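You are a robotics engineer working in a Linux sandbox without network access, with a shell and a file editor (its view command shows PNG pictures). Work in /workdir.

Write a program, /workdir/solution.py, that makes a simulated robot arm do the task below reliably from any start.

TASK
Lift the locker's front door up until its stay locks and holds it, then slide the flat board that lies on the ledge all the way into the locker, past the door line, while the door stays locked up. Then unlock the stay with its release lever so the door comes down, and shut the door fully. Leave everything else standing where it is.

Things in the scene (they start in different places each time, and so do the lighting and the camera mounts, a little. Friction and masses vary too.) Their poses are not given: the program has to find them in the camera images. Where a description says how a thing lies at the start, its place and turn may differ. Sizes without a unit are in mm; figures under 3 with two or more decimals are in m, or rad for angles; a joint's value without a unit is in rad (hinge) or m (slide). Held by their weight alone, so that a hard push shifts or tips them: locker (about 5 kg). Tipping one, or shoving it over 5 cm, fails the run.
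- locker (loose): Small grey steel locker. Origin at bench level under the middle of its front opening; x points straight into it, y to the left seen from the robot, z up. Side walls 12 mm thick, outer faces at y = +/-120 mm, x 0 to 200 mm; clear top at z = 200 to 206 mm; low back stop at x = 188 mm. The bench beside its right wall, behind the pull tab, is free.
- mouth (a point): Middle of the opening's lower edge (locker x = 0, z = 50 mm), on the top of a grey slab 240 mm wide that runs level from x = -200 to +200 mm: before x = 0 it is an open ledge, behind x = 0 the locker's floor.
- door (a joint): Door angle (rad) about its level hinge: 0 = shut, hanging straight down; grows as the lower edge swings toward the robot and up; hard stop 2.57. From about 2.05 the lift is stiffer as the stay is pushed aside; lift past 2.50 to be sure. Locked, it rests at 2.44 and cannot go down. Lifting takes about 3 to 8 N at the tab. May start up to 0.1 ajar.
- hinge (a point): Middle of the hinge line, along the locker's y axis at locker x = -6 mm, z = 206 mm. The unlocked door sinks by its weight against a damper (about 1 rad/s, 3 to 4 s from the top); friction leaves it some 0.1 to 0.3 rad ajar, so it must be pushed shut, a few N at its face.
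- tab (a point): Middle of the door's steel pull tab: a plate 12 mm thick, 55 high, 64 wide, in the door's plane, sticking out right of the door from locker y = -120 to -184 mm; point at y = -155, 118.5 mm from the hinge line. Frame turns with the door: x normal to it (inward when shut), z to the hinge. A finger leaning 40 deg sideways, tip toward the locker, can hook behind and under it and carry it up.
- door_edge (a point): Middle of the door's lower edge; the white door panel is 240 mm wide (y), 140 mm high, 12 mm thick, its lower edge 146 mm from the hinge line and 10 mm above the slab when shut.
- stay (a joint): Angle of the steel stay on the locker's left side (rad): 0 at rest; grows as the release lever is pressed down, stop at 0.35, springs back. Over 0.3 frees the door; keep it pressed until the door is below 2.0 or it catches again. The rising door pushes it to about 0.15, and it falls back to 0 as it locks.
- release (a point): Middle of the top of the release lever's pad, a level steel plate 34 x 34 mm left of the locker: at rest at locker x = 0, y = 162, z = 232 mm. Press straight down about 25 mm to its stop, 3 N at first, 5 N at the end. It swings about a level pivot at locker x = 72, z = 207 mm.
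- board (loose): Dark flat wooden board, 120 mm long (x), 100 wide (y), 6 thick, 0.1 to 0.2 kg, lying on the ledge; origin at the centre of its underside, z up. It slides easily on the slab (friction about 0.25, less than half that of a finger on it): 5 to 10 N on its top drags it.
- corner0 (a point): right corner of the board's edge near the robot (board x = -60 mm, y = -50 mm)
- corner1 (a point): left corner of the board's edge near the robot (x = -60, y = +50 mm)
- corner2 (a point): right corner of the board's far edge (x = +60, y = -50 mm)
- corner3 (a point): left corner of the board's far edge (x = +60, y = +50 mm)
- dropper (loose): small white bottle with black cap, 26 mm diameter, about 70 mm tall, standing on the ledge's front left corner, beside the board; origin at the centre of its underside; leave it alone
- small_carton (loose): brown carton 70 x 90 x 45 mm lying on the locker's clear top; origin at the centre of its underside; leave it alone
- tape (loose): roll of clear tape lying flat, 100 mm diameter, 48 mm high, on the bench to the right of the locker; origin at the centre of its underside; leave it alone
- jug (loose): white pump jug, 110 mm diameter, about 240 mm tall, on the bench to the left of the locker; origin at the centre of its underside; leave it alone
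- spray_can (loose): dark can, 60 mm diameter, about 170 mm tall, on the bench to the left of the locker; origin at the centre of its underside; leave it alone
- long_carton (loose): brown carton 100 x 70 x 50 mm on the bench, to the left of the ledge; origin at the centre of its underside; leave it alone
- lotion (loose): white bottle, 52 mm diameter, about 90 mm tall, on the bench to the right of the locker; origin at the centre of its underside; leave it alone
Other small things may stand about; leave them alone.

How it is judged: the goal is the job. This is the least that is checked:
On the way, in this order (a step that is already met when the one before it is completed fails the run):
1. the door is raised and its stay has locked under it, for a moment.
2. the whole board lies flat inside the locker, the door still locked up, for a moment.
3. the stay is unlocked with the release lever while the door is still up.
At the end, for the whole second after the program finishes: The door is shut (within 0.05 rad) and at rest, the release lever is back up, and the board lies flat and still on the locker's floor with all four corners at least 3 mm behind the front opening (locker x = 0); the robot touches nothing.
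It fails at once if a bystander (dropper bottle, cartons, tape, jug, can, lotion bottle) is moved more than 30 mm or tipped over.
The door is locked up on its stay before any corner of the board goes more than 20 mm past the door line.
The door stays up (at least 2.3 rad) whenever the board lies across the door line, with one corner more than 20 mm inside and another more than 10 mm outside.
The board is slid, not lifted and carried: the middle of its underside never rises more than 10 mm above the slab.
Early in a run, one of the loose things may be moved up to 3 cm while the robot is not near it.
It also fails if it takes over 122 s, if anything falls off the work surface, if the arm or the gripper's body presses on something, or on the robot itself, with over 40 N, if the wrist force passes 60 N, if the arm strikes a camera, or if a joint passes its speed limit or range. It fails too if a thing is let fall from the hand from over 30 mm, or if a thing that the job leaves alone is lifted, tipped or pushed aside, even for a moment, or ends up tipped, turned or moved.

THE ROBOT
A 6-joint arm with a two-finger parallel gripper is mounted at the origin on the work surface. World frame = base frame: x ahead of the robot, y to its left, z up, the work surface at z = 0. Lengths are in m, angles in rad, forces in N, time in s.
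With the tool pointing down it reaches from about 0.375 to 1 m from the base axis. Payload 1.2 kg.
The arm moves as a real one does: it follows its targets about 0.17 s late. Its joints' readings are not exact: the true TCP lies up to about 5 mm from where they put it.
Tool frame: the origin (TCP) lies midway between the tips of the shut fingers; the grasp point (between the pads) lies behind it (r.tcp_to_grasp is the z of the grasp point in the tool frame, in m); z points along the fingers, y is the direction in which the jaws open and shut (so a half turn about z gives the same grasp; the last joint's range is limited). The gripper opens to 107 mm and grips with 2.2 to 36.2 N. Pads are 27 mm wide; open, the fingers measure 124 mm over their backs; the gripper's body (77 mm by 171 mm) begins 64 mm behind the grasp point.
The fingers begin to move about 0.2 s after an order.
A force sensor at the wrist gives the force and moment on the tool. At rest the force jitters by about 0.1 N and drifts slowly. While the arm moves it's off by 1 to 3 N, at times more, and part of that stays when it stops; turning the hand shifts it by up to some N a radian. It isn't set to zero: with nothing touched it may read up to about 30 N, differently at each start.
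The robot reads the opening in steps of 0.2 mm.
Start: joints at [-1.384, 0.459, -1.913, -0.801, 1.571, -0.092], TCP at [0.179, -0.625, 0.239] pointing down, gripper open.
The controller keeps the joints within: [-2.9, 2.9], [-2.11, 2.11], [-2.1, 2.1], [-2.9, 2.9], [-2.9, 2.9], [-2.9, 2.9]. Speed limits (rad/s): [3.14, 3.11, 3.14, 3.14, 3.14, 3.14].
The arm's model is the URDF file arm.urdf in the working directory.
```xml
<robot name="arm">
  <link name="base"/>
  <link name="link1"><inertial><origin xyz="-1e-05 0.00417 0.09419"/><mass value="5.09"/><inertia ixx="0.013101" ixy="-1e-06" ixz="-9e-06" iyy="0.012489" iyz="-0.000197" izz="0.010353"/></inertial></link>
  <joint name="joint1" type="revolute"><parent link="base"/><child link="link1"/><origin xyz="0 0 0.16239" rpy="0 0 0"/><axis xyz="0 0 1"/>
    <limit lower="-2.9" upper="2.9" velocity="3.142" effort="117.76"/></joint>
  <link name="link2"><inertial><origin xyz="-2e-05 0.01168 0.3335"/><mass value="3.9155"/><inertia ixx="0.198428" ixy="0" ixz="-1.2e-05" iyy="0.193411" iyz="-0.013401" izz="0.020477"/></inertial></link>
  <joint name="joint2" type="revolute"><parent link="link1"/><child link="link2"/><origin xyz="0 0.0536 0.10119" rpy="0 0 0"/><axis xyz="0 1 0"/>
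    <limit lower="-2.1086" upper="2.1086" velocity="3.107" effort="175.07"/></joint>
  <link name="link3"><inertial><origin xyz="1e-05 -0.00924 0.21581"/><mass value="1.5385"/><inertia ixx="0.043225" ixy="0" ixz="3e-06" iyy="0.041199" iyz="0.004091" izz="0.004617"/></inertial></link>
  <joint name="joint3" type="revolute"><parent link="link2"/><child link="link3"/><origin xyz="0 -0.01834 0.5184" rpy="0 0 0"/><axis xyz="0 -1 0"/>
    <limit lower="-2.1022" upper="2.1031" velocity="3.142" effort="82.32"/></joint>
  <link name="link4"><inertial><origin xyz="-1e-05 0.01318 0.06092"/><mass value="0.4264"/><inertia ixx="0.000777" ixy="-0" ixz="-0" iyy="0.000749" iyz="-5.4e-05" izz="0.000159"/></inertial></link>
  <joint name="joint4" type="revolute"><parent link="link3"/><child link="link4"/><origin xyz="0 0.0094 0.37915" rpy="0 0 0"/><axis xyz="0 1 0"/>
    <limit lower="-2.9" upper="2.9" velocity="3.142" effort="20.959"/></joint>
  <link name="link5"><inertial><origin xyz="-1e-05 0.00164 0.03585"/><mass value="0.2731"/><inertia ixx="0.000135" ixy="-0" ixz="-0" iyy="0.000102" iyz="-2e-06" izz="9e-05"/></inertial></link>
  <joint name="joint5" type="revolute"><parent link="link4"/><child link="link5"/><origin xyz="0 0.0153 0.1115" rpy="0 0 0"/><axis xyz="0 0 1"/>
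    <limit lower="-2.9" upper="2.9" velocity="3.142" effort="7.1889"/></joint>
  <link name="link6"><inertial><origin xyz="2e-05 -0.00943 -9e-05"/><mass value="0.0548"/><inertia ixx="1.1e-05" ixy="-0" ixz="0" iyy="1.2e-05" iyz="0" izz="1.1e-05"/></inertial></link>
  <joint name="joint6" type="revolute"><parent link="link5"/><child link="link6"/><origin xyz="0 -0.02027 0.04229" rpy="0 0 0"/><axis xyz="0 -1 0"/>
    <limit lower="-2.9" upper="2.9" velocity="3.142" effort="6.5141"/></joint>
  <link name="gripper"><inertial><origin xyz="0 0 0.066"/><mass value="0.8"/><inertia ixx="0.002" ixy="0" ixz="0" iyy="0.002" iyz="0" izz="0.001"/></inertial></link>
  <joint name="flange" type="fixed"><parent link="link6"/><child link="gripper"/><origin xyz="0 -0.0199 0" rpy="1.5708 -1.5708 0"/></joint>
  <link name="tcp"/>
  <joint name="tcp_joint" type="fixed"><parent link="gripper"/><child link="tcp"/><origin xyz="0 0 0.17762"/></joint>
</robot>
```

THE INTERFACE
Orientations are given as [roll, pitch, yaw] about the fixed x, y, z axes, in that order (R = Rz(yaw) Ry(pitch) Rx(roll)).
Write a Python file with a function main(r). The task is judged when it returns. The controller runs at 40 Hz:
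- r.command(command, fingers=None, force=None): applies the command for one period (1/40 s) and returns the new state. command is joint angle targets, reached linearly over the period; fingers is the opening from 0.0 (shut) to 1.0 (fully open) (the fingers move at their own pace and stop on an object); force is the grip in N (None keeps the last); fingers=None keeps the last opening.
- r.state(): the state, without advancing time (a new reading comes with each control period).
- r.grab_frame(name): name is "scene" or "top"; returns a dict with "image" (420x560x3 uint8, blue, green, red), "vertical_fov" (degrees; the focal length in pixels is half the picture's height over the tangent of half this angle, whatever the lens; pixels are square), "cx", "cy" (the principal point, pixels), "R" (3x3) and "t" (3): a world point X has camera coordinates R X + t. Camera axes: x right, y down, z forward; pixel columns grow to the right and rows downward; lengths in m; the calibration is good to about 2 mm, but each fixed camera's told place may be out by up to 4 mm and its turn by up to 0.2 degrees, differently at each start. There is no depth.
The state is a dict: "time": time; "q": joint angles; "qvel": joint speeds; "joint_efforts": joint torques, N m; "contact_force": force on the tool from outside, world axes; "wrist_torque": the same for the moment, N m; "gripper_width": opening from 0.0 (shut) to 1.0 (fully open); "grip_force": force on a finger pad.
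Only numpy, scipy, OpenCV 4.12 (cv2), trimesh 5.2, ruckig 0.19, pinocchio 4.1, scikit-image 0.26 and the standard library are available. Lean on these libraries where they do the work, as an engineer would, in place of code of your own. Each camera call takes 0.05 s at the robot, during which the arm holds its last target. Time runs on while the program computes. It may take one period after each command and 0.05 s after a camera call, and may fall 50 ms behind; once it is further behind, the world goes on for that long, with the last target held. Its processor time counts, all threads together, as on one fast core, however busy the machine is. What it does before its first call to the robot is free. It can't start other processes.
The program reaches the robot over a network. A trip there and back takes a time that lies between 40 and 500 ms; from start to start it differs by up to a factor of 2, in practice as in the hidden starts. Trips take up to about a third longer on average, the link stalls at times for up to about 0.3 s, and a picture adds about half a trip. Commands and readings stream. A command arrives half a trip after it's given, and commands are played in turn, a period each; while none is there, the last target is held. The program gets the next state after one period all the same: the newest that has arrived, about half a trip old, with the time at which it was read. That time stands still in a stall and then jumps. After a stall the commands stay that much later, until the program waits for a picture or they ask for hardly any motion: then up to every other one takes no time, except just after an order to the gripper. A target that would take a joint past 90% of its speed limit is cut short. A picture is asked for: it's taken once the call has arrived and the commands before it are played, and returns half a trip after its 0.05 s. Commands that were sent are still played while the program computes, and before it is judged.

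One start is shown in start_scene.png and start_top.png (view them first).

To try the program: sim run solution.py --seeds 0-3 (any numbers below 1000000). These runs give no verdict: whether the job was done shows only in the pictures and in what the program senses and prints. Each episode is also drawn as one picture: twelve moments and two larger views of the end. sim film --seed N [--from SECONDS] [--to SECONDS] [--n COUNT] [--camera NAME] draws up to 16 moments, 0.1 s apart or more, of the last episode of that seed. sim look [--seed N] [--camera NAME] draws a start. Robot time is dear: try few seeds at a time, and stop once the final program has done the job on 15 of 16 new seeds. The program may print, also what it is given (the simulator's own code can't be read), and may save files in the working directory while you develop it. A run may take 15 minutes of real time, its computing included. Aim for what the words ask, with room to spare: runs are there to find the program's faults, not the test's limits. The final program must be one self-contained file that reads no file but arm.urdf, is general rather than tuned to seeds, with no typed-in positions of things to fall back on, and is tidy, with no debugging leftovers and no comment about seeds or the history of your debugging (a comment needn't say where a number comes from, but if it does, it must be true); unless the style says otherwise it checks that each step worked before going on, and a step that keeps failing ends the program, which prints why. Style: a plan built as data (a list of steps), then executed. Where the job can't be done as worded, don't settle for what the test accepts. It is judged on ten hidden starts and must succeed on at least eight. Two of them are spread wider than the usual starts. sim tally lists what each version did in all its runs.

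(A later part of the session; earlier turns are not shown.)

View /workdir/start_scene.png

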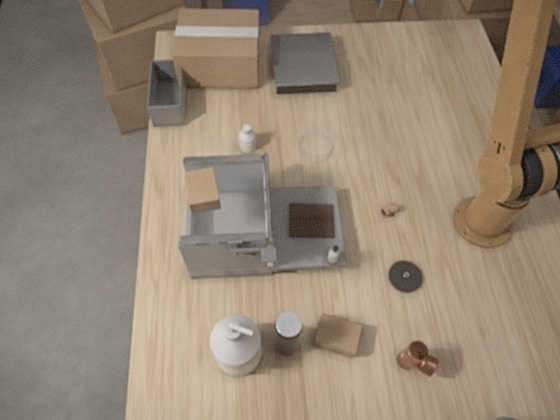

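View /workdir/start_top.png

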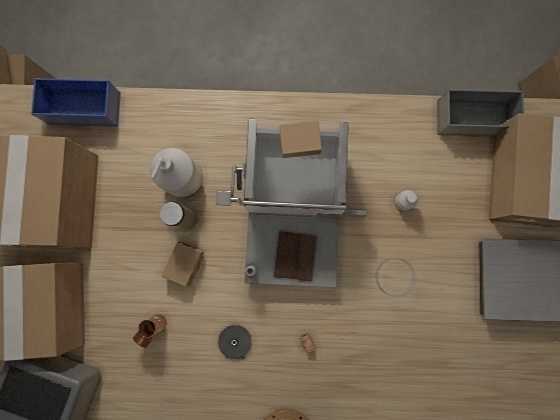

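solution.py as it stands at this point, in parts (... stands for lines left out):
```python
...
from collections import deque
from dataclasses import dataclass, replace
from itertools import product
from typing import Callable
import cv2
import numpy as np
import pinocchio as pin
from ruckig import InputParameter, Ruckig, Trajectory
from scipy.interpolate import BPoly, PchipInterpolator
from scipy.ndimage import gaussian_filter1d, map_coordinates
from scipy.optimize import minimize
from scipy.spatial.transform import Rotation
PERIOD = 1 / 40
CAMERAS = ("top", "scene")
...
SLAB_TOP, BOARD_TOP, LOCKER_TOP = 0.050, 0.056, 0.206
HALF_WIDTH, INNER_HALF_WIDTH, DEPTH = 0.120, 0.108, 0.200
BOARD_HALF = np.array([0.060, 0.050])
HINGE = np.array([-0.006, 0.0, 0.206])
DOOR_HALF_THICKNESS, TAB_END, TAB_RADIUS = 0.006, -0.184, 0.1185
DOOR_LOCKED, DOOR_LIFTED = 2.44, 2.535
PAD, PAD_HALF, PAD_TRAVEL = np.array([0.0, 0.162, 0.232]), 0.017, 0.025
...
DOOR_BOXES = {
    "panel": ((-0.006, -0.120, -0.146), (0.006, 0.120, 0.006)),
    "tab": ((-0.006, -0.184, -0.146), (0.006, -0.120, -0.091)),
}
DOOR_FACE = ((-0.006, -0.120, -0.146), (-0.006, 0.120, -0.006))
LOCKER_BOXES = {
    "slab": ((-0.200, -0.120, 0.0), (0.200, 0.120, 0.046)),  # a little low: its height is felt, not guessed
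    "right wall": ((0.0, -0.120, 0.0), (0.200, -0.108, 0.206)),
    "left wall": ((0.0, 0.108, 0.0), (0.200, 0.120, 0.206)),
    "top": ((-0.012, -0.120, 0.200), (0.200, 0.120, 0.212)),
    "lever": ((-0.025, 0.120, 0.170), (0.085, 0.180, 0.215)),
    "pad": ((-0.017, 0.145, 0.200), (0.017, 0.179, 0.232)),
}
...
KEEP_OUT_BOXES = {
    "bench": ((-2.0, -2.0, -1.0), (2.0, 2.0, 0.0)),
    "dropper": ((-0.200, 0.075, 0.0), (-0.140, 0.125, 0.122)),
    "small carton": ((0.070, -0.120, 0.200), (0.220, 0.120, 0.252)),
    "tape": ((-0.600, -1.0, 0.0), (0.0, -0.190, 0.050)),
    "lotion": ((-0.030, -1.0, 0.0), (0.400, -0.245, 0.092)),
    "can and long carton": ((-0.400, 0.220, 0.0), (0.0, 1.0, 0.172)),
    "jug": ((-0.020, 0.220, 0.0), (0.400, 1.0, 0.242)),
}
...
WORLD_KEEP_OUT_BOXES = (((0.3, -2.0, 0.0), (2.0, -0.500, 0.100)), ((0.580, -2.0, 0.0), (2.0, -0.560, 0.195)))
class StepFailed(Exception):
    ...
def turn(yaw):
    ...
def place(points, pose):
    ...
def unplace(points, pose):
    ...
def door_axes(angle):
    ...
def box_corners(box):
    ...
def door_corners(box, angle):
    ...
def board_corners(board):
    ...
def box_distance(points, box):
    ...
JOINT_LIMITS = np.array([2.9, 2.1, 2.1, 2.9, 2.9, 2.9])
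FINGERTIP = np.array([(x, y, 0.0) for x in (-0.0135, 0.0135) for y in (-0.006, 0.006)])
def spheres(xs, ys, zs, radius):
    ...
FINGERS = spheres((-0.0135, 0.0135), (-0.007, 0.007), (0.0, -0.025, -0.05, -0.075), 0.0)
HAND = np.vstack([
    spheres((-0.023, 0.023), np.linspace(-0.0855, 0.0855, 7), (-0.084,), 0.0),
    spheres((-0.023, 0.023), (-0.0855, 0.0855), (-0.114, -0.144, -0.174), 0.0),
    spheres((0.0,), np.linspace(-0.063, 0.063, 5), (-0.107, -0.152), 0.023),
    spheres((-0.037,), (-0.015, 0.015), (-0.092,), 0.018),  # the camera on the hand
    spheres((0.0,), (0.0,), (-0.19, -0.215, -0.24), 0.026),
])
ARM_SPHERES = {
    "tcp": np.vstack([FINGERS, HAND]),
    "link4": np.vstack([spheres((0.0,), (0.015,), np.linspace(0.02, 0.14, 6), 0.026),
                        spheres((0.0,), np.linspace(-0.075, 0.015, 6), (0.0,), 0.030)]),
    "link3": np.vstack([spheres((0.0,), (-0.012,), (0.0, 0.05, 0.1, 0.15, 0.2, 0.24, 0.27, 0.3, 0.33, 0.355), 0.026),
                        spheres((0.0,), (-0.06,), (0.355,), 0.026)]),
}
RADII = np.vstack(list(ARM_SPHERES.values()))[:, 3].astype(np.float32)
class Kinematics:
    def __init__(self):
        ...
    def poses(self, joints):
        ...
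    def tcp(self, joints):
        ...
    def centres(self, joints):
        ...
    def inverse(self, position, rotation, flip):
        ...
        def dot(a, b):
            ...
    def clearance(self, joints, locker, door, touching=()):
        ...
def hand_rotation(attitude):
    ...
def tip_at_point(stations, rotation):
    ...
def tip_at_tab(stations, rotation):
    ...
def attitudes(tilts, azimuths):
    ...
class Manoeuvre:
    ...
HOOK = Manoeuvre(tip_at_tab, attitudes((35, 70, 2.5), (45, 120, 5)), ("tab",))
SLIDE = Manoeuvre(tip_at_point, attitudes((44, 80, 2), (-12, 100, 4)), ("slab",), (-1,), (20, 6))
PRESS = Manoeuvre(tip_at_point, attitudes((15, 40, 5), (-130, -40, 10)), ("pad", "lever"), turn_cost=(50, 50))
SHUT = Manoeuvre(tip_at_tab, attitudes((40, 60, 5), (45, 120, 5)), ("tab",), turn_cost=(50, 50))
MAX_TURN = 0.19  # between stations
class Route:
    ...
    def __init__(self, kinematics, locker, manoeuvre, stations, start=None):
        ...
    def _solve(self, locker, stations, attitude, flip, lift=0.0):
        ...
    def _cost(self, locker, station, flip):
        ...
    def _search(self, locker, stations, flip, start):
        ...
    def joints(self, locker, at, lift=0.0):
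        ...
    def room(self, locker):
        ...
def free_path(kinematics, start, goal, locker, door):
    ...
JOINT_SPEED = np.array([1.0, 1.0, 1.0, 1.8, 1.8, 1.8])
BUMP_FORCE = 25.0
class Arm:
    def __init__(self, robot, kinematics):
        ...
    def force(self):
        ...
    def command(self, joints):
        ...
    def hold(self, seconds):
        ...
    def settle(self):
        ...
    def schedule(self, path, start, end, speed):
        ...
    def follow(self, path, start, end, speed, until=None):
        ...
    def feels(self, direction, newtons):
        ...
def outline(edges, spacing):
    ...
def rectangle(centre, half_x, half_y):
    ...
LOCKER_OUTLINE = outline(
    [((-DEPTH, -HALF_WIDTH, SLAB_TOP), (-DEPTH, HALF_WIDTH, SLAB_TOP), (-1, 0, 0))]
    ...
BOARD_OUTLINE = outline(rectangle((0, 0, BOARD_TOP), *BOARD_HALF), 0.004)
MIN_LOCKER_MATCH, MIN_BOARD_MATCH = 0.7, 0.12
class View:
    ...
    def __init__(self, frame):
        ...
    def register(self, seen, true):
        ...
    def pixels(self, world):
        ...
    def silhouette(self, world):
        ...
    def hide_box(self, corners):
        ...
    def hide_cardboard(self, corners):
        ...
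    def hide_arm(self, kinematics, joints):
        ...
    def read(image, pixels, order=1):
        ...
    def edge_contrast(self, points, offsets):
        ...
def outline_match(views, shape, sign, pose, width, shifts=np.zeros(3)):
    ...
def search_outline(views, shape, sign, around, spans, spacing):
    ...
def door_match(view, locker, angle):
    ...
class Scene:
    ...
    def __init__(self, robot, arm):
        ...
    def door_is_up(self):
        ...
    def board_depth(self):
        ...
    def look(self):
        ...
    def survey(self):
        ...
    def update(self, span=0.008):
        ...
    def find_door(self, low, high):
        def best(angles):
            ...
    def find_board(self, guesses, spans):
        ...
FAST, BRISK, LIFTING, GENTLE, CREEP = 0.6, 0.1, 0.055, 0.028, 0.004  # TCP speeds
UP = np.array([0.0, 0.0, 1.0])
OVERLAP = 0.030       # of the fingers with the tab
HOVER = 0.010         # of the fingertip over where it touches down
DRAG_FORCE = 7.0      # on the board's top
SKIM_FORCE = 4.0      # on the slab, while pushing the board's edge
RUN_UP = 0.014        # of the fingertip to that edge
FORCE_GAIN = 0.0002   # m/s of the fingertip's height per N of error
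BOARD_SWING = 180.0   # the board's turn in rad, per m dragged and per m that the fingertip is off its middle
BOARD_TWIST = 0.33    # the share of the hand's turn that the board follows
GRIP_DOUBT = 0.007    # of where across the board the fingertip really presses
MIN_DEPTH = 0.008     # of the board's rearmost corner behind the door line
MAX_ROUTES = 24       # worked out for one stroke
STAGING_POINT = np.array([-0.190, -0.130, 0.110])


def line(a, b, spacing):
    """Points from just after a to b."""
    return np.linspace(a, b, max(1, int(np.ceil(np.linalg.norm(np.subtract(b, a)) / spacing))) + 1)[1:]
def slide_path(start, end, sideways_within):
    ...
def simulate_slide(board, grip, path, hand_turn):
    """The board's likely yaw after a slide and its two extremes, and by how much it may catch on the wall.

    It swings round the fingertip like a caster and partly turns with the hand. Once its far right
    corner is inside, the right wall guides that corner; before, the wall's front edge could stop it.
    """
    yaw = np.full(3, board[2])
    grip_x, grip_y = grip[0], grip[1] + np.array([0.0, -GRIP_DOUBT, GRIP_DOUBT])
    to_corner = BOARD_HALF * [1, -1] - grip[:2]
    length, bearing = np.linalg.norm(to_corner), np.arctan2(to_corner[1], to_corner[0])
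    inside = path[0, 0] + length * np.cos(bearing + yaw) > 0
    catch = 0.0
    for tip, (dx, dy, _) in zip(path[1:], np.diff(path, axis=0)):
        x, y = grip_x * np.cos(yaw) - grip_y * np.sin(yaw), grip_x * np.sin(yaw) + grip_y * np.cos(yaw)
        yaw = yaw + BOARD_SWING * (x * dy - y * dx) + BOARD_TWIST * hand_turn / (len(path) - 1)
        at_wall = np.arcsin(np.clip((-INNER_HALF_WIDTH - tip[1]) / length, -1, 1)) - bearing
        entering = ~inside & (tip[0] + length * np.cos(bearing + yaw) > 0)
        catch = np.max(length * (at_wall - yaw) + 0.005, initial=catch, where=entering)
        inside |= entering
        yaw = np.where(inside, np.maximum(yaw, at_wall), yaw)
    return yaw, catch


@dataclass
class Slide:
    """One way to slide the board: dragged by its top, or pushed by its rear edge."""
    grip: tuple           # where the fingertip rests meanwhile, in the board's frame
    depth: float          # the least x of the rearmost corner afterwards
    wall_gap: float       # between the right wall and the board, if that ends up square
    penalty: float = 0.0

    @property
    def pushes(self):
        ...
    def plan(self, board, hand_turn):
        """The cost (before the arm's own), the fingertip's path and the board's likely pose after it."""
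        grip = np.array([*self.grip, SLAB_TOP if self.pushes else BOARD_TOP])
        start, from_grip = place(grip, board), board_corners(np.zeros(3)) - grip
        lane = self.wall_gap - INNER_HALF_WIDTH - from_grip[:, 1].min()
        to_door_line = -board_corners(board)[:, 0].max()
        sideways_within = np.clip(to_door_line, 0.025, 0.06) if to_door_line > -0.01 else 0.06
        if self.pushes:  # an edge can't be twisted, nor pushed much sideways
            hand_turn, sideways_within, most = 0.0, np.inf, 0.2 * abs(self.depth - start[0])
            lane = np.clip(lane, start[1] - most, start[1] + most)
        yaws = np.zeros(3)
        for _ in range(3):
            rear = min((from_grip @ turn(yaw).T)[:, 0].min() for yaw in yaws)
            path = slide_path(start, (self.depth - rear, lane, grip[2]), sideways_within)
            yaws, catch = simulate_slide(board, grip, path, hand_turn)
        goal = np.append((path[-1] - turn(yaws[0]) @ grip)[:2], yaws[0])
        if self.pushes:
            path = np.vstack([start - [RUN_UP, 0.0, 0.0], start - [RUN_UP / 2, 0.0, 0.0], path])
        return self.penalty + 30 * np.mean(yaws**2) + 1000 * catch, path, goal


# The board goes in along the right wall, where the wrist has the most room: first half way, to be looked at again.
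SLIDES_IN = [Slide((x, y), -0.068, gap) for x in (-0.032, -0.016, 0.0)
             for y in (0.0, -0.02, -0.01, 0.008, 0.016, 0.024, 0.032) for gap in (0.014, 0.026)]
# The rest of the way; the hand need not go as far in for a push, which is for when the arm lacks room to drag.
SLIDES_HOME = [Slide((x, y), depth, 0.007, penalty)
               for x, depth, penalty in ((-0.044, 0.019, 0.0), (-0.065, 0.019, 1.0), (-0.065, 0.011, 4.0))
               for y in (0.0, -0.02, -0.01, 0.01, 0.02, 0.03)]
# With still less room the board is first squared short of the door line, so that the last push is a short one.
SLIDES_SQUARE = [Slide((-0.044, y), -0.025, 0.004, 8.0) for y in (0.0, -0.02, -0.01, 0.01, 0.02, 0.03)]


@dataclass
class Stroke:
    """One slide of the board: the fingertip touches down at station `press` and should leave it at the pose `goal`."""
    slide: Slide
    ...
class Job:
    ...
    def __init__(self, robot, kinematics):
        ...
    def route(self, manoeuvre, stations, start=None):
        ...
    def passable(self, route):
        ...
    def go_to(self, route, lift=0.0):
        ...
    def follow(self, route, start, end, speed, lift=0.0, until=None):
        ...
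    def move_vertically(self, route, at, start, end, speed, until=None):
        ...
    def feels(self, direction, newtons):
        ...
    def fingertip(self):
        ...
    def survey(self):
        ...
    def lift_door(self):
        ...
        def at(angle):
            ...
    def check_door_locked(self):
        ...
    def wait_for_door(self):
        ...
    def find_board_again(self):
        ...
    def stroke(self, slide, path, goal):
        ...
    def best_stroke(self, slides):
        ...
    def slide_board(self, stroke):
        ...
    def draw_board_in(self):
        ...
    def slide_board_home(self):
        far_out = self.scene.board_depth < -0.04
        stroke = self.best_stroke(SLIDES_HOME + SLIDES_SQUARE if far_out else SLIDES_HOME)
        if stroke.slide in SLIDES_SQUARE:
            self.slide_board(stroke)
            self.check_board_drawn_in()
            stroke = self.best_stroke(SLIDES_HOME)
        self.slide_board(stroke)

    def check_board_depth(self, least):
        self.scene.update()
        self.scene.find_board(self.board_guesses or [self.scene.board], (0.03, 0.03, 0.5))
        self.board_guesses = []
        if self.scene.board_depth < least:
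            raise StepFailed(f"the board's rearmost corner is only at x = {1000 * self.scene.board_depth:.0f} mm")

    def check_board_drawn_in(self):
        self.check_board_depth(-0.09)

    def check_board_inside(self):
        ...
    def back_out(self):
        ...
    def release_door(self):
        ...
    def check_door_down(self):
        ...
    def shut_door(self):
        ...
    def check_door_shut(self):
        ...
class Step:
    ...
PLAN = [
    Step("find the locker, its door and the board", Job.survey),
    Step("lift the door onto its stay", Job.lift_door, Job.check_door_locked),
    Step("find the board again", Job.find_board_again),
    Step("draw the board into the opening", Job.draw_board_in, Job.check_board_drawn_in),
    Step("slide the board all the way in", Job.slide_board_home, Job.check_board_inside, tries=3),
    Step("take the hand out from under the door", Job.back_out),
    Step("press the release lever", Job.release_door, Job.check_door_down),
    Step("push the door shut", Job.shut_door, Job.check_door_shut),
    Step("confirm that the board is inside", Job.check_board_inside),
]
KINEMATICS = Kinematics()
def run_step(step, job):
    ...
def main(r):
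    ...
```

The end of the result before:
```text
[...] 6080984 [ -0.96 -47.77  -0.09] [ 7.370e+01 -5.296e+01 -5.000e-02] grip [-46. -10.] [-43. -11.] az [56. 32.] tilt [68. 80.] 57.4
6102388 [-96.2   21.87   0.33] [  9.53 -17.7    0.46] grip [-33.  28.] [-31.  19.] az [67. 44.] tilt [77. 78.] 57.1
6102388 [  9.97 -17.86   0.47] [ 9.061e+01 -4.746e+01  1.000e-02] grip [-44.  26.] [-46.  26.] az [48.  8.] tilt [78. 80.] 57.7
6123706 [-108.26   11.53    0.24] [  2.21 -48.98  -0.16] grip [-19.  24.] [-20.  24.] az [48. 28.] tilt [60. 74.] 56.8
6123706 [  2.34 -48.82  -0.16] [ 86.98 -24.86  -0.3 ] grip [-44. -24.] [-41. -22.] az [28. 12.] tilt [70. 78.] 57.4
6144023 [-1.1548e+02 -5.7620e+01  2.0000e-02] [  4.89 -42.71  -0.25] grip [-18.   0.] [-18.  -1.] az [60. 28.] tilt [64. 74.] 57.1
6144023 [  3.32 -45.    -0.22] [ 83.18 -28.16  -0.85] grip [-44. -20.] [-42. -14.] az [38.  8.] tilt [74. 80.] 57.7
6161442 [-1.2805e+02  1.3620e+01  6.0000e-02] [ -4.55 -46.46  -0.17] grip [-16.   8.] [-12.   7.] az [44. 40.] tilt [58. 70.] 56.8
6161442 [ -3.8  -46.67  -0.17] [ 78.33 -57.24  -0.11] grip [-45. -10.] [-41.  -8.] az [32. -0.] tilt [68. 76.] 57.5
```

```bash
cd /workdir && cat > dev/fit.py <<'EOF'
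import sys,os,pickle; sys.path.insert(0,'/workdir'); os.chdir('/workdir')
import solution as S, numpy as np
from scipy.optimize import least_squares
D=[s for s in pickle.load(open('data/strokes.pkl','rb')) if s['run'] not in('5892538','5964725') and s['h']>.055]
def sim(s,p):
    K,T,a,b=p; az=s['az']; tip=s['tip'][:,:2]+a*np.c_[np.cos(az),np.sin(az)]+b*np.c_[-np.sin(az),np.cos(az)]
    g=S.unplace(np.r_[tip[0],0],s['b0']); yaw=s['b0'][2]; c=S.BOARD_HALF*[1,-1]-g[:2]; ln=np.hypot(*c); be=np.arctan2(c[1],c[0]); wall=False
    for t,d,da in zip(tip[1:],np.diff(tip,axis=0),np.diff(az)):
        x,y,_=S.turn(yaw)@g; yaw+=K*(x*d[1]-y*d[0])+T*da
        w=np.arcsin(np.clip((-.108-t[1])/ln,-1,1))-be
        if t[0]+ln*np.cos(be+yaw)>0 and yaw<w: yaw=w; wall=True
    return yaw,wall
f=lambda p:np.array([sim(s,p)[0]-s['b1'][2] for s in D])
p0=np.array([180,.33,0,0]); R=[f(p0)]; print(p0,R[0].std(),R[0].mean())
for free in ([0,1],[0,1,2],[0,1,2,3],[2]):
    def g(v): p=p0.copy(); p[free]=v; return p
    r=least_squares(lambda v:f(g(v)),p0[free]+1e-4,x_scale=np.array([50,.2,.003,.003])[free],diff_step=None); print(g(r.x).round(4),np.sqrt((r.fun**2).mean())); R.append(r.fun)
for s,r in zip(D,np.array(R).T): print(s['run'],r.round(2),np.degrees(s['az'][[0,-1]]).round(),sim(s,p0)[1])
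EOF
OMP_NUM_THREADS=1 python dev/fit.py
```

```text
[180.     0.33   0.     0.  ] 0.12769428140413475 0.008131452476657003
[170.0236   0.2678   0.       0.    ] 0.12473247498850942
[1.897993e+02 1.973000e-01 4.200000e-03 0.000000e+00] 0.10409990848985039
[1.771382e+02 1.227000e-01 4.300000e-03 3.400000e-03] 0.10078031163067604
[1.8e+02 3.3e-01 2.5e-03 0.0e+00] 0.12030606656740075
5835140 [ 0.14  0.14  0.02 -0.01  0.07] [44. 44.] False
5835140 [-0.03 -0.01  0.03 -0.   -0.04] [31.  8.] False
5990668 [0.21 0.21 0.15 0.17 0.12] [75. 56.] False
5990668 [-0.2  -0.16 -0.07 -0.07 -0.22] [53. 12.] False
5990668 [-0.    0.   -0.   -0.01 -0.  ] [4. 4.] False
6024674 [-0.28 -0.26 -0.3  -0.25 -0.34] [83. 60.] False
6024674 [0.05 0.05 0.03 0.01 0.02] [62. 56.] False
6056629 [ 0.1   0.08  0.01 -0.05  0.04] [48. 48.] False
6056629 [-0.16 -0.12 -0.08 -0.09 -0.17] [44. 12.] False
6069633 [-0.02  0.   -0.13 -0.14 -0.1 ] [52. 40.] False
6069633 [-0.06 -0.04  0.01 -0.02 -0.08] [41. 12.] False
6080984 [ 0.05  0.07 -0.01  0.   -0.01] [71. 56.] False
6080984 [-0.    0.02  0.02  0.01 -0.01] [56. 32.] False
6102388 [ 0.03  0.02 -0.03  0.01 -0.06] [67. 44.] False
6102388 [0.16 0.23 0.25 0.26 0.13] [48.  8.] False
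6123706 [0.11 0.14 0.02 0.03 0.03] [48. 28.] False
6123706 [-0.09 -0.05 -0.03 -0.08 -0.08] [28. 12.] False
6144023 [ 0.    0.05 -0.   -0.01 -0.01] [60. 28.] False
6144023 [-0.11 -0.05 -0.04 -0.03 -0.11] [38.  8.] True
6161442 [0.24 0.24 0.12 0.09 0.16] [44. 40.] False
6161442 [0.04 0.04 0.07 0.06 0.06] [32. -0.] True
```

```bash
cd /workdir && cat > dev/mc.py <<'EOF'
"""Monte Carlo of the board strokes only, with a noisy board model."""
import sys,os,importlib; sys.path[:0]=['/workdir','/workdir/dev']; os.chdir('/workdir')
S=importlib.import_module(sys.argv[1]); import numpy as np,time,io,contextlib
K=S.KINEMATICS
def true_slide(b,tip,az,g,push):
    bias=g.normal(0,.0055); T=0 if push else g.uniform(.1,.4)
    if push: tip=tip[np.argmax(S.unplace(tip,b)[:,0]>-.0655):]
    gr=S.unplace(tip[0],b); gr[2]=0; yaw=b[2]; c=S.BOARD_HALF*[1,-1]-gr[:2]; ln=np.hypot(*c); be=np.arctan2(c[1],c[0])
    inside=tip[0,0]+ln*np.cos(be+yaw)>0; caught=False
    for t,d in zip(tip[1:],np.diff(tip,axis=0)):
        x,y,_=S.turn(yaw)@(gr+[0,bias-.003*push,0]); yaw+=180*(x*d[1]-y*d[0])+T*(az[-1]-az[0])/len(tip)
        w=np.arcsin(np.clip((-.108-t[1])/ln,-1,1))-be
        now=t[0]+ln*np.cos(be+yaw)>0
        if now and not inside and (w-yaw)*ln>.001: caught=True
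        inside=now
        if now: yaw=max(yaw,w)
    p=(tip[-1]-S.turn(yaw)@gr)[:2]+[g.normal(-.002-.002*push,.0025),g.normal(0,.002)]
    return np.r_[p,yaw],caught
def run(a):
    i,L=a; L=np.array(L); g=np.random.default_rng(i); B=np.array([g.uniform(-.13,-.09),g.uniform(-.055,.025),g.uniform(-.3,.33)]); info=[]; T=[22.+31]; rooms=[]
    class Sc(S.Scene):
        def update(s,span=0): T[0]+=1
        def find_board(s,gs,sp): s.board=s.true+g.normal(0,[.0015,.001,.02])
    class J(S.Job):
        def __init__(s): s.kinematics=K; s.under_door=False; s.board_guesses=[]; s.scene=Sc(None,None); s.scene.locker=L; s.scene.true=B; s.scene.board=B
        def fingertip(s): return s.here
        def slide_board(s,st):
            r=s.passable(st.route); at=np.linspace(st.press,r.last,60); tip=r.stations(at)[:,1:]; A=r.attitude(at); push=tip[0,2]<.053
            s.scene.true,c=true_slide(s.scene.true,tip,A[:,1],g,push); s.here=tip[-1],A[-1]; T[0]+=5.5+abs(tip[-1,0]-tip[0,0])/.026+4*(not s.under_door); s.under_door=True
            rooms.append(r.room(L)); info.append(f"{'P' if push else 'D'}{'!' if c else ''}{rooms[-1]*1e3:.0f}({S.board_corners(s.scene.true)[:,0].min()*1e3:.0f},{s.scene.true[2]:.2f})"); s.scene.board=st.goal
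    j=J(); t=time.process_time(); k=[n for n,s in enumerate(S.PLAN) if 'board' in s.name][2:]
    with contextlib.redirect_stdout(io.StringIO()): ok=all(S.run_step(s,j) for s in S.PLAN[k[0]:k[-2]+1])
    T=T[0]+time.process_time()-t+3
    ok=ok and T<120 and S.board_corners(j.scene.true)[:,0].min()>.004
    return ok,T,min(rooms+[1]),f"{L} {B.round(2)} {ok} T={T:.0f} {' '.join(info)}"
if __name__=='__main__':
    Ls=((.582,.119,-.182),(.603,.039,-.184),(.59,.15,-.2),(.575,.1,-.3),(.62,.17,-.25),(.626,.148,-.079),(.635,.062,-.193),(.62,0,.1))
    from multiprocessing import Pool
    n=int(sys.argv[2]); R=Pool(4).map(run,list(enumerate([l for l in Ls for _ in range(n)])),1)
    for i,l in enumerate(Ls):
        r=R[i*n:i*n+n]; print(l,sum(x[0] for x in r),'/',n,'T',round(np.mean([x[1] for x in r])),round(max(x[1] for x in r)),'room',np.sort([round(x[2]*1e3) for x in r]))
    if len(sys.argv)>3:
        for x in R:
            if not x[0] or x[2]<0 or '!' in x[3]: print(x[3])
EOF
export OMP_NUM_THREADS=1; time python dev/mc.py sol_v5 8; time python dev/mc.py solution 8 v
```

```text
(0.582, 0.119, -0.182) 6 / 8 T 103 119 room [2 2 4 5 6 6 8 9]
(0.603, 0.039, -0.184) 7 / 8 T 97 112 room [5 6 7 7 9 9 9 9]
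(0.59, 0.15, -0.2) 6 / 8 T 107 118 room [-4 -2  1  1  1  4  6  6]
(0.575, 0.1, -0.3) 4 / 8 T 107 115 room [0 0 0 3 3 3 4 5]
(0.62, 0.17, -0.25) 8 / 8 T 105 119 room [2 2 3 4 4 4 5 5]
(0.626, 0.148, -0.079) 8 / 8 T 87 91 room [ 9 11 11 14 14 15 15 15]
(0.635, 0.062, -0.193) 8 / 8 T 87 95 room [13 15 15 15 15 15 15 16]
(0.62, 0, 0.1) 8 / 8 T 84 86 room [18 18 18 18 18 19 20 20]
[ 0.582  0.119 -0.182] [-0.1   0.01  0.02] False T=115 D16(-69,0.12) D13(-29,0.19) P7(3,0.24) P4(9,0.27) P4(4,0.29)
[ 0.582  0.119 -0.182] [-0.1   0.02  0.19] False T=119 D13(-75,0.18) D13(-31,0.23) P8(3,0.18) P8(7,0.17) P8(3,0.16)
[ 0.603  0.039 -0.184] [-0.09 -0.04  0.22] False T=112 D22(-65,0.09) D19(-37,0.23) P9(3,0.31) P8(7,0.34) P7(7,0.35)
[ 0.59  0.15 -0.2 ] [-0.1  -0.04  0.05] True T=97 D15(-71,0.17) D9(-41,0.41) P-2(9,0.43)
[ 0.59  0.15 -0.2 ] [-0.1  -0.01  0.15] False T=118 D14(-61,0.03) D10(-25,0.05) P6(4,-0.07) P6(8,-0.02) P8(8,0.01)
[ 0.59  0.15 -0.2 ] [-0.1  -0.   -0.22] False T=107 D19(-85,0.51) D6(-30,0.53) P-4(7,0.64) P-4(4,0.64)
[ 0.575  0.1   -0.3  ] [-0.12 -0.05 -0.16] False T=93 D15(-81,0.59) D5(-25,0.55)
[ 0.575  0.1   -0.3  ] [-0.1  -0.03 -0.22] False T=113 D16(-69,0.22) D9(-40,0.33) P-0(8,0.23) P-0(8,0.23) P-0(5,0.23)
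[ 0.575  0.1   -0.3  ] [-0.13 -0.01  0.03] False T=115 D16(-69,0.29) D10(-34,0.36) P-0(7,0.32) P-0(9,0.32) P-0(8,0.31)
[ 0.575  0.1   -0.3  ] [-0.09 -0.05  0.12] False T=114 D15(-67,0.11) D10(-27,0.11) P4(8,0.04) P4(7,0.04) P5(7,0.06)
multiprocessing.pool.RemoteTraceback: 
"""
Traceback (most recent call last):
  File "/workdir/dev/mc.py", line 32, in run
    with contextlib.redirect_stdout(io.StringIO()): ok=all(S.run_step(s,j) for s in S.PLAN[k[0]:k[-2]+1])
                                                       ~~~^^^^^^^^^^^^^^^^^^^^^^^^^^^^^^^^^^^^^^^^^^^^^^^
  File "/workdir/dev/mc.py", line 32, in <genexpr>
    with contextlib.redirect_stdout(io.StringIO()): ok=all(S.run_step(s,j) for s in S.PLAN[k[0]:k[-2]+1])
                                                           ~~~~~~~~~~^^^^^
  File "/workdir/dev/sol_v5.py", line 969, in run_step
    step.action(job)
    ~~~~~~~~~~~^^^^^
  File "/workdir/dev/sol_v5.py", line 877, in draw_board_in
    self.drag_board(self.best_stroke(DRAGS_IN))
    ~~~~~~~~~~~~~~~^^^^^^^^^^^^^^^^^^^^^^^^^^^^
  File "/workdir/dev/sol_v5.py", line 848, in drag_board
    arm, scene, route = self.arm, self.scene, self.passable(stroke.route)
                        ^^^^^^^^
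AttributeError: 'J' object has no attribute 'arm'
"""

The above exception was the direct cause of the following exception:

Traceback (most recent call last):
  File "/workdir/dev/mc.py", line 39, in <module>
    n=int(sys.argv[2]); R=Pool(4).map(run,list(enumerate([l for l in Ls for _ in range(n)])),1)
                          ~~~~~~~~~~~^^^^^^^^^^^^^^^^^^^^^^^^^^^^^^^^^^^^^^^^^^^^^^^^^^^^^^^^^^
AttributeError: 'J' object has no attribute 'arm'

real	0m42.063s
user	2m39.435s
sys	0m1.811s

real	2m22.371s
user	9m9.201s
sys	0m8.339s
```

```bash
cd /workdir && python - <<'EOF'
s=open('solution.py').read()
def rep(a,b):
    global s
    assert s.count(a)==1,a
    s=s.replace(a,b)
rep('''    penalty: float = 0.0

    @property''','''    penalty: float = 0.0
    skew_cost: float = 30.0  # per rad squared of the board's yaw afterwards

    @property''')
rep("self.penalty + 30 * np.mean(yaws**2)","self.penalty + self.skew_cost * np.mean(yaws**2)")
rep("((-0.044, 0.019, 0.0), (-0.065, 0.019, 1.0), (-0.065, 0.011, 4.0))","((-0.044, 0.019, 0.0), (-0.061, 0.019, 1.0), (-0.061, 0.013, 4.0))")
rep("SLIDES_SQUARE = [Slide((-0.044, y), -0.025, 0.004, 8.0) for y in (0.0, -0.02, -0.01, 0.01, 0.02, 0.03)]",
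"""SLIDES_SQUARE = [Slide((-0.044, y), depth, 0.004, penalty, 150.0) for depth, penalty in ((-0.025, 0.0), (-0.040, 3.0))
                 for y in (0.0, -0.02, -0.01, 0.01, 0.02, 0.03, 0.038)]""")
i=s.index("        far_out = "); j=s.index("    def check_board_depth")
s=s[:i]+'''        stroke = self.best_stroke(SLIDES_HOME)
        if stroke.route.room(self.scene.locker) < 0.008 and self.scene.board_depth < -0.05:
            self.slide_board(self.best_stroke(SLIDES_SQUARE))
            self.check_board_drawn_in()
            stroke = self.best_stroke(SLIDES_HOME)
        self.slide_board(stroke)

'''+s[j:]
rep("MAX_ROUTES = 24 ","MAX_ROUTES = 18 ")
open('solution.py','w').write(s)
open('dev/sB.py','w').write(s.replace("Slide((x, y), -0.068, gap)","Slide((x, y), -0.088, gap)").replace("check_board_depth(-0.09)","check_board_depth(-0.12)"))
s=open('dev/mc.py').read()
s=s.replace("(.62,.17,-.25),(.626,.148,-.079),(.635,.062,-.193),(.62,0,.1))","(.635,.062,-.193))").replace("g.normal(-.002-.002*push,.0025)","g.normal(-.002+.002*push,.0025)").replace(">-.0655",">-.0615")
open('dev/mc.py','w').write(s)
EOF
export OMP_NUM_THREADS=1; python dev/mc.py solution 16 v;  python dev/mc.py sB 16 v
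```

```text
(0.582, 0.119, -0.182) 16 / 16 T 99 108 room [-4 -3  0  0  1  1  3  4  5  5  5  5  5  5  5  5]
(0.603, 0.039, -0.184) 16 / 16 T 96 100 room [2 4 5 6 6 6 7 7 7 7 8 8 8 9 9 9]
(0.59, 0.15, -0.2) 16 / 16 T 99 101 room [-3 -2  1  1  1  2  3  4  4  4  4  4  4  4  4  5]
(0.575, 0.1, -0.3) 10 / 16 T 98 100 room [-3 -3 -2 -2 -1  0  0  0  1  2  6  7  7 12 12 12]
(0.635, 0.062, -0.193) 16 / 16 T 87 96 room [11 11 12 13 14 14 14 14 14 14 15 15 15 15 15 15]
[ 0.582  0.119 -0.182] [-0.12 -0.03  0.21] True T=99 D19(-74,0.48) D9(-44,0.48) P-4(13,0.58)
[ 0.582  0.119 -0.182] [-0.1  -0.03  0.14] True T=98 D19(-73,0.39) D9(-41,0.34) P-3(10,0.30)
[ 0.582  0.119 -0.182] [-0.1   0.01 -0.08] True T=98 D17(-73,0.29) D11(-42,0.26) P-0(21,0.18)
[ 0.59  0.15 -0.2 ] [-0.12 -0.02  0.26] True T=101 D13(-66,0.28) D10(-43,0.27) P-2(11,0.36)
[ 0.59  0.15 -0.2 ] [-0.1   0.01 -0.01] True T=100 D15(-75,0.41) D10(-41,0.32) P-3(12,0.33)
[ 0.575  0.1   -0.3  ] [-0.12 -0.01 -0.05] False T=95 D16(-73,0.30) D12(-35,0.36)
[ 0.575  0.1   -0.3  ] [-0.1   0.01  0.05] False T=98 D12(-75,0.33) D7(-46,0.33)
[ 0.575  0.1   -0.3  ] [-0.09 -0.03 -0.14] True T=96 D23(-70,-0.16) D17(-27,0.04) P-0(17,0.05)
[ 0.575  0.1   -0.3  ] [-0.11 -0.01  0.03] True T=99 D16(-64,0.21) D12(-40,0.26) P-2(13,0.24)
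[ 0.575  0.1   -0.3  ] [-0.13  0.   -0.09] False T=97 D15(-73,0.41) D6(-42,0.40)
[ 0.575  0.1   -0.3  ] [-0.12 -0.01 -0.25] True T=96 D14(-43,0.00) P0(7,-0.05) P-1(17,-0.03)
[ 0.575  0.1   -0.3  ] [-0.1   0.01 -0.16] True T=98 D17(-62,-0.08) D17(-37,0.05) P-0(12,0.06)
[ 0.575  0.1   -0.3  ] [-0.1  -0.02  0.23] False T=96 D12(-61,0.14) D12(-42,0.21)
[ 0.575  0.1   -0.3  ] [-0.12  0.02 -0.15] False T=97 D16(-70,0.26) D12(-45,0.30)
[ 0.575  0.1   -0.3  ] [-0.12 -0.05 -0.27] True T=98 D16(-62,0.02) D12(-42,0.20) P-3(20,0.12)
[ 0.575  0.1   -0.3  ] [-0.12  0.01  0.12] False T=98 D12(-75,0.36) D7(-46,0.30)
[ 0.575  0.1   -0.3  ] [-0.11  0.    0.19] True T=100 D10(-70,0.10) D10(-39,0.21) P-3(16,0.17)
[ 0.575  0.1   -0.3  ] [-0.11  0.02 -0.18] True T=99 D16(-64,0.19) D12(-42,0.20) P-2(15,0.03)
[ 0.635  0.062 -0.193] [-0.13 -0.01 -0.06] True T=86 D!24(-69,-0.16) D14(18,0.08)
(0.582, 0.119, -0.182) 16 / 16 T 98 109 room [0 0 0 1 2 3 4 5 5 5 5 5 5 5 5 5]
(0.603, 0.039, -0.184) 16 / 16 T 95 98 room [5 5 6 6 6 8 8 8 8 9 9 9 9 9 9 9]
(0.59, 0.15, -0.2) 16 / 16 T 98 106 room [-1  2  4  4  4  4  4  4  4  4  4  5  5  5  6  6]
(0.575, 0.1, -0.3) 12 / 16 T 99 122 room [-3 -3 -3 -3 -3 -1 -1  0  0  1  1  1  3  7 12 12]
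(0.635, 0.062, -0.193) 16 / 16 T 86 94 room [12 12 12 13 14 14 14 14 14 15 15 15 15 15 15 15]
[ 0.582  0.119 -0.182] [-0.12 -0.03  0.21] True T=98 D20(-93,0.43) D6(-44,0.28) P-0(13,0.34)
[ 0.582  0.119 -0.182] [-0.1  -0.03  0.08] True T=96 D27(-83,0.01) D15(-34,0.27) P-0(17,0.24)
[ 0.59  0.15 -0.2 ] [-0.11 -0.04  0.15] True T=97 D21(-79,0.08) D17(-41,0.18) P-1(9,0.23)
[ 0.575  0.1   -0.3  ] [-0.12 -0.01 -0.05] False T=94 D23(-92,0.28) D12(-34,0.28)
[ 0.575  0.1   -0.3  ] [-0.1   0.01  0.05] False T=122 D18(-95,0.22) D12(-46,0.28) D12(-42,0.27) P-3(9,0.19) P-3(15,0.20)
[ 0.575  0.1   -0.3  ] [-0.11 -0.01  0.03] True T=98 D19(-88,0.11) D17(-40,0.21) P-1(14,0.16)
[ 0.575  0.1   -0.3  ] [-0.13  0.   -0.09] False T=96 D23(-93,0.33) D7(-42,0.31)
[ 0.575  0.1   -0.3  ] [-0.1  -0.05  0.32] True T=98 D21(-78,0.13) D17(-44,0.19) P-1(10,0.27)
[ 0.575  0.1   -0.3  ] [-0.1  -0.02  0.23] True T=99 D16(-83,0.17) D12(-40,0.19) P-3(18,0.17)
[ 0.575  0.1   -0.3  ] [-0.12  0.02 -0.15] True T=98 D21(-91,0.23) D12(-45,0.23) P-3(16,0.19)
[ 0.575  0.1   -0.3  ] [-0.11  0.01 -0.23] True T=97 D25(-90,0.06) D18(-32,0.05) P-0(15,0.09)
[ 0.575  0.1   -0.3  ] [-0.12 -0.05 -0.27] True T=98 D17(-85,0.05) D16(-41,0.23) P-3(19,0.16)
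[ 0.575  0.1   -0.3  ] [-0.12  0.01  0.12] True T=100 D18(-95,0.29) D12(-46,0.24) P-3(16,-0.01)
[ 0.575  0.1   -0.3  ] [-0.11  0.    0.19] False T=96 D17(-90,0.24) D12(-38,0.28)
```

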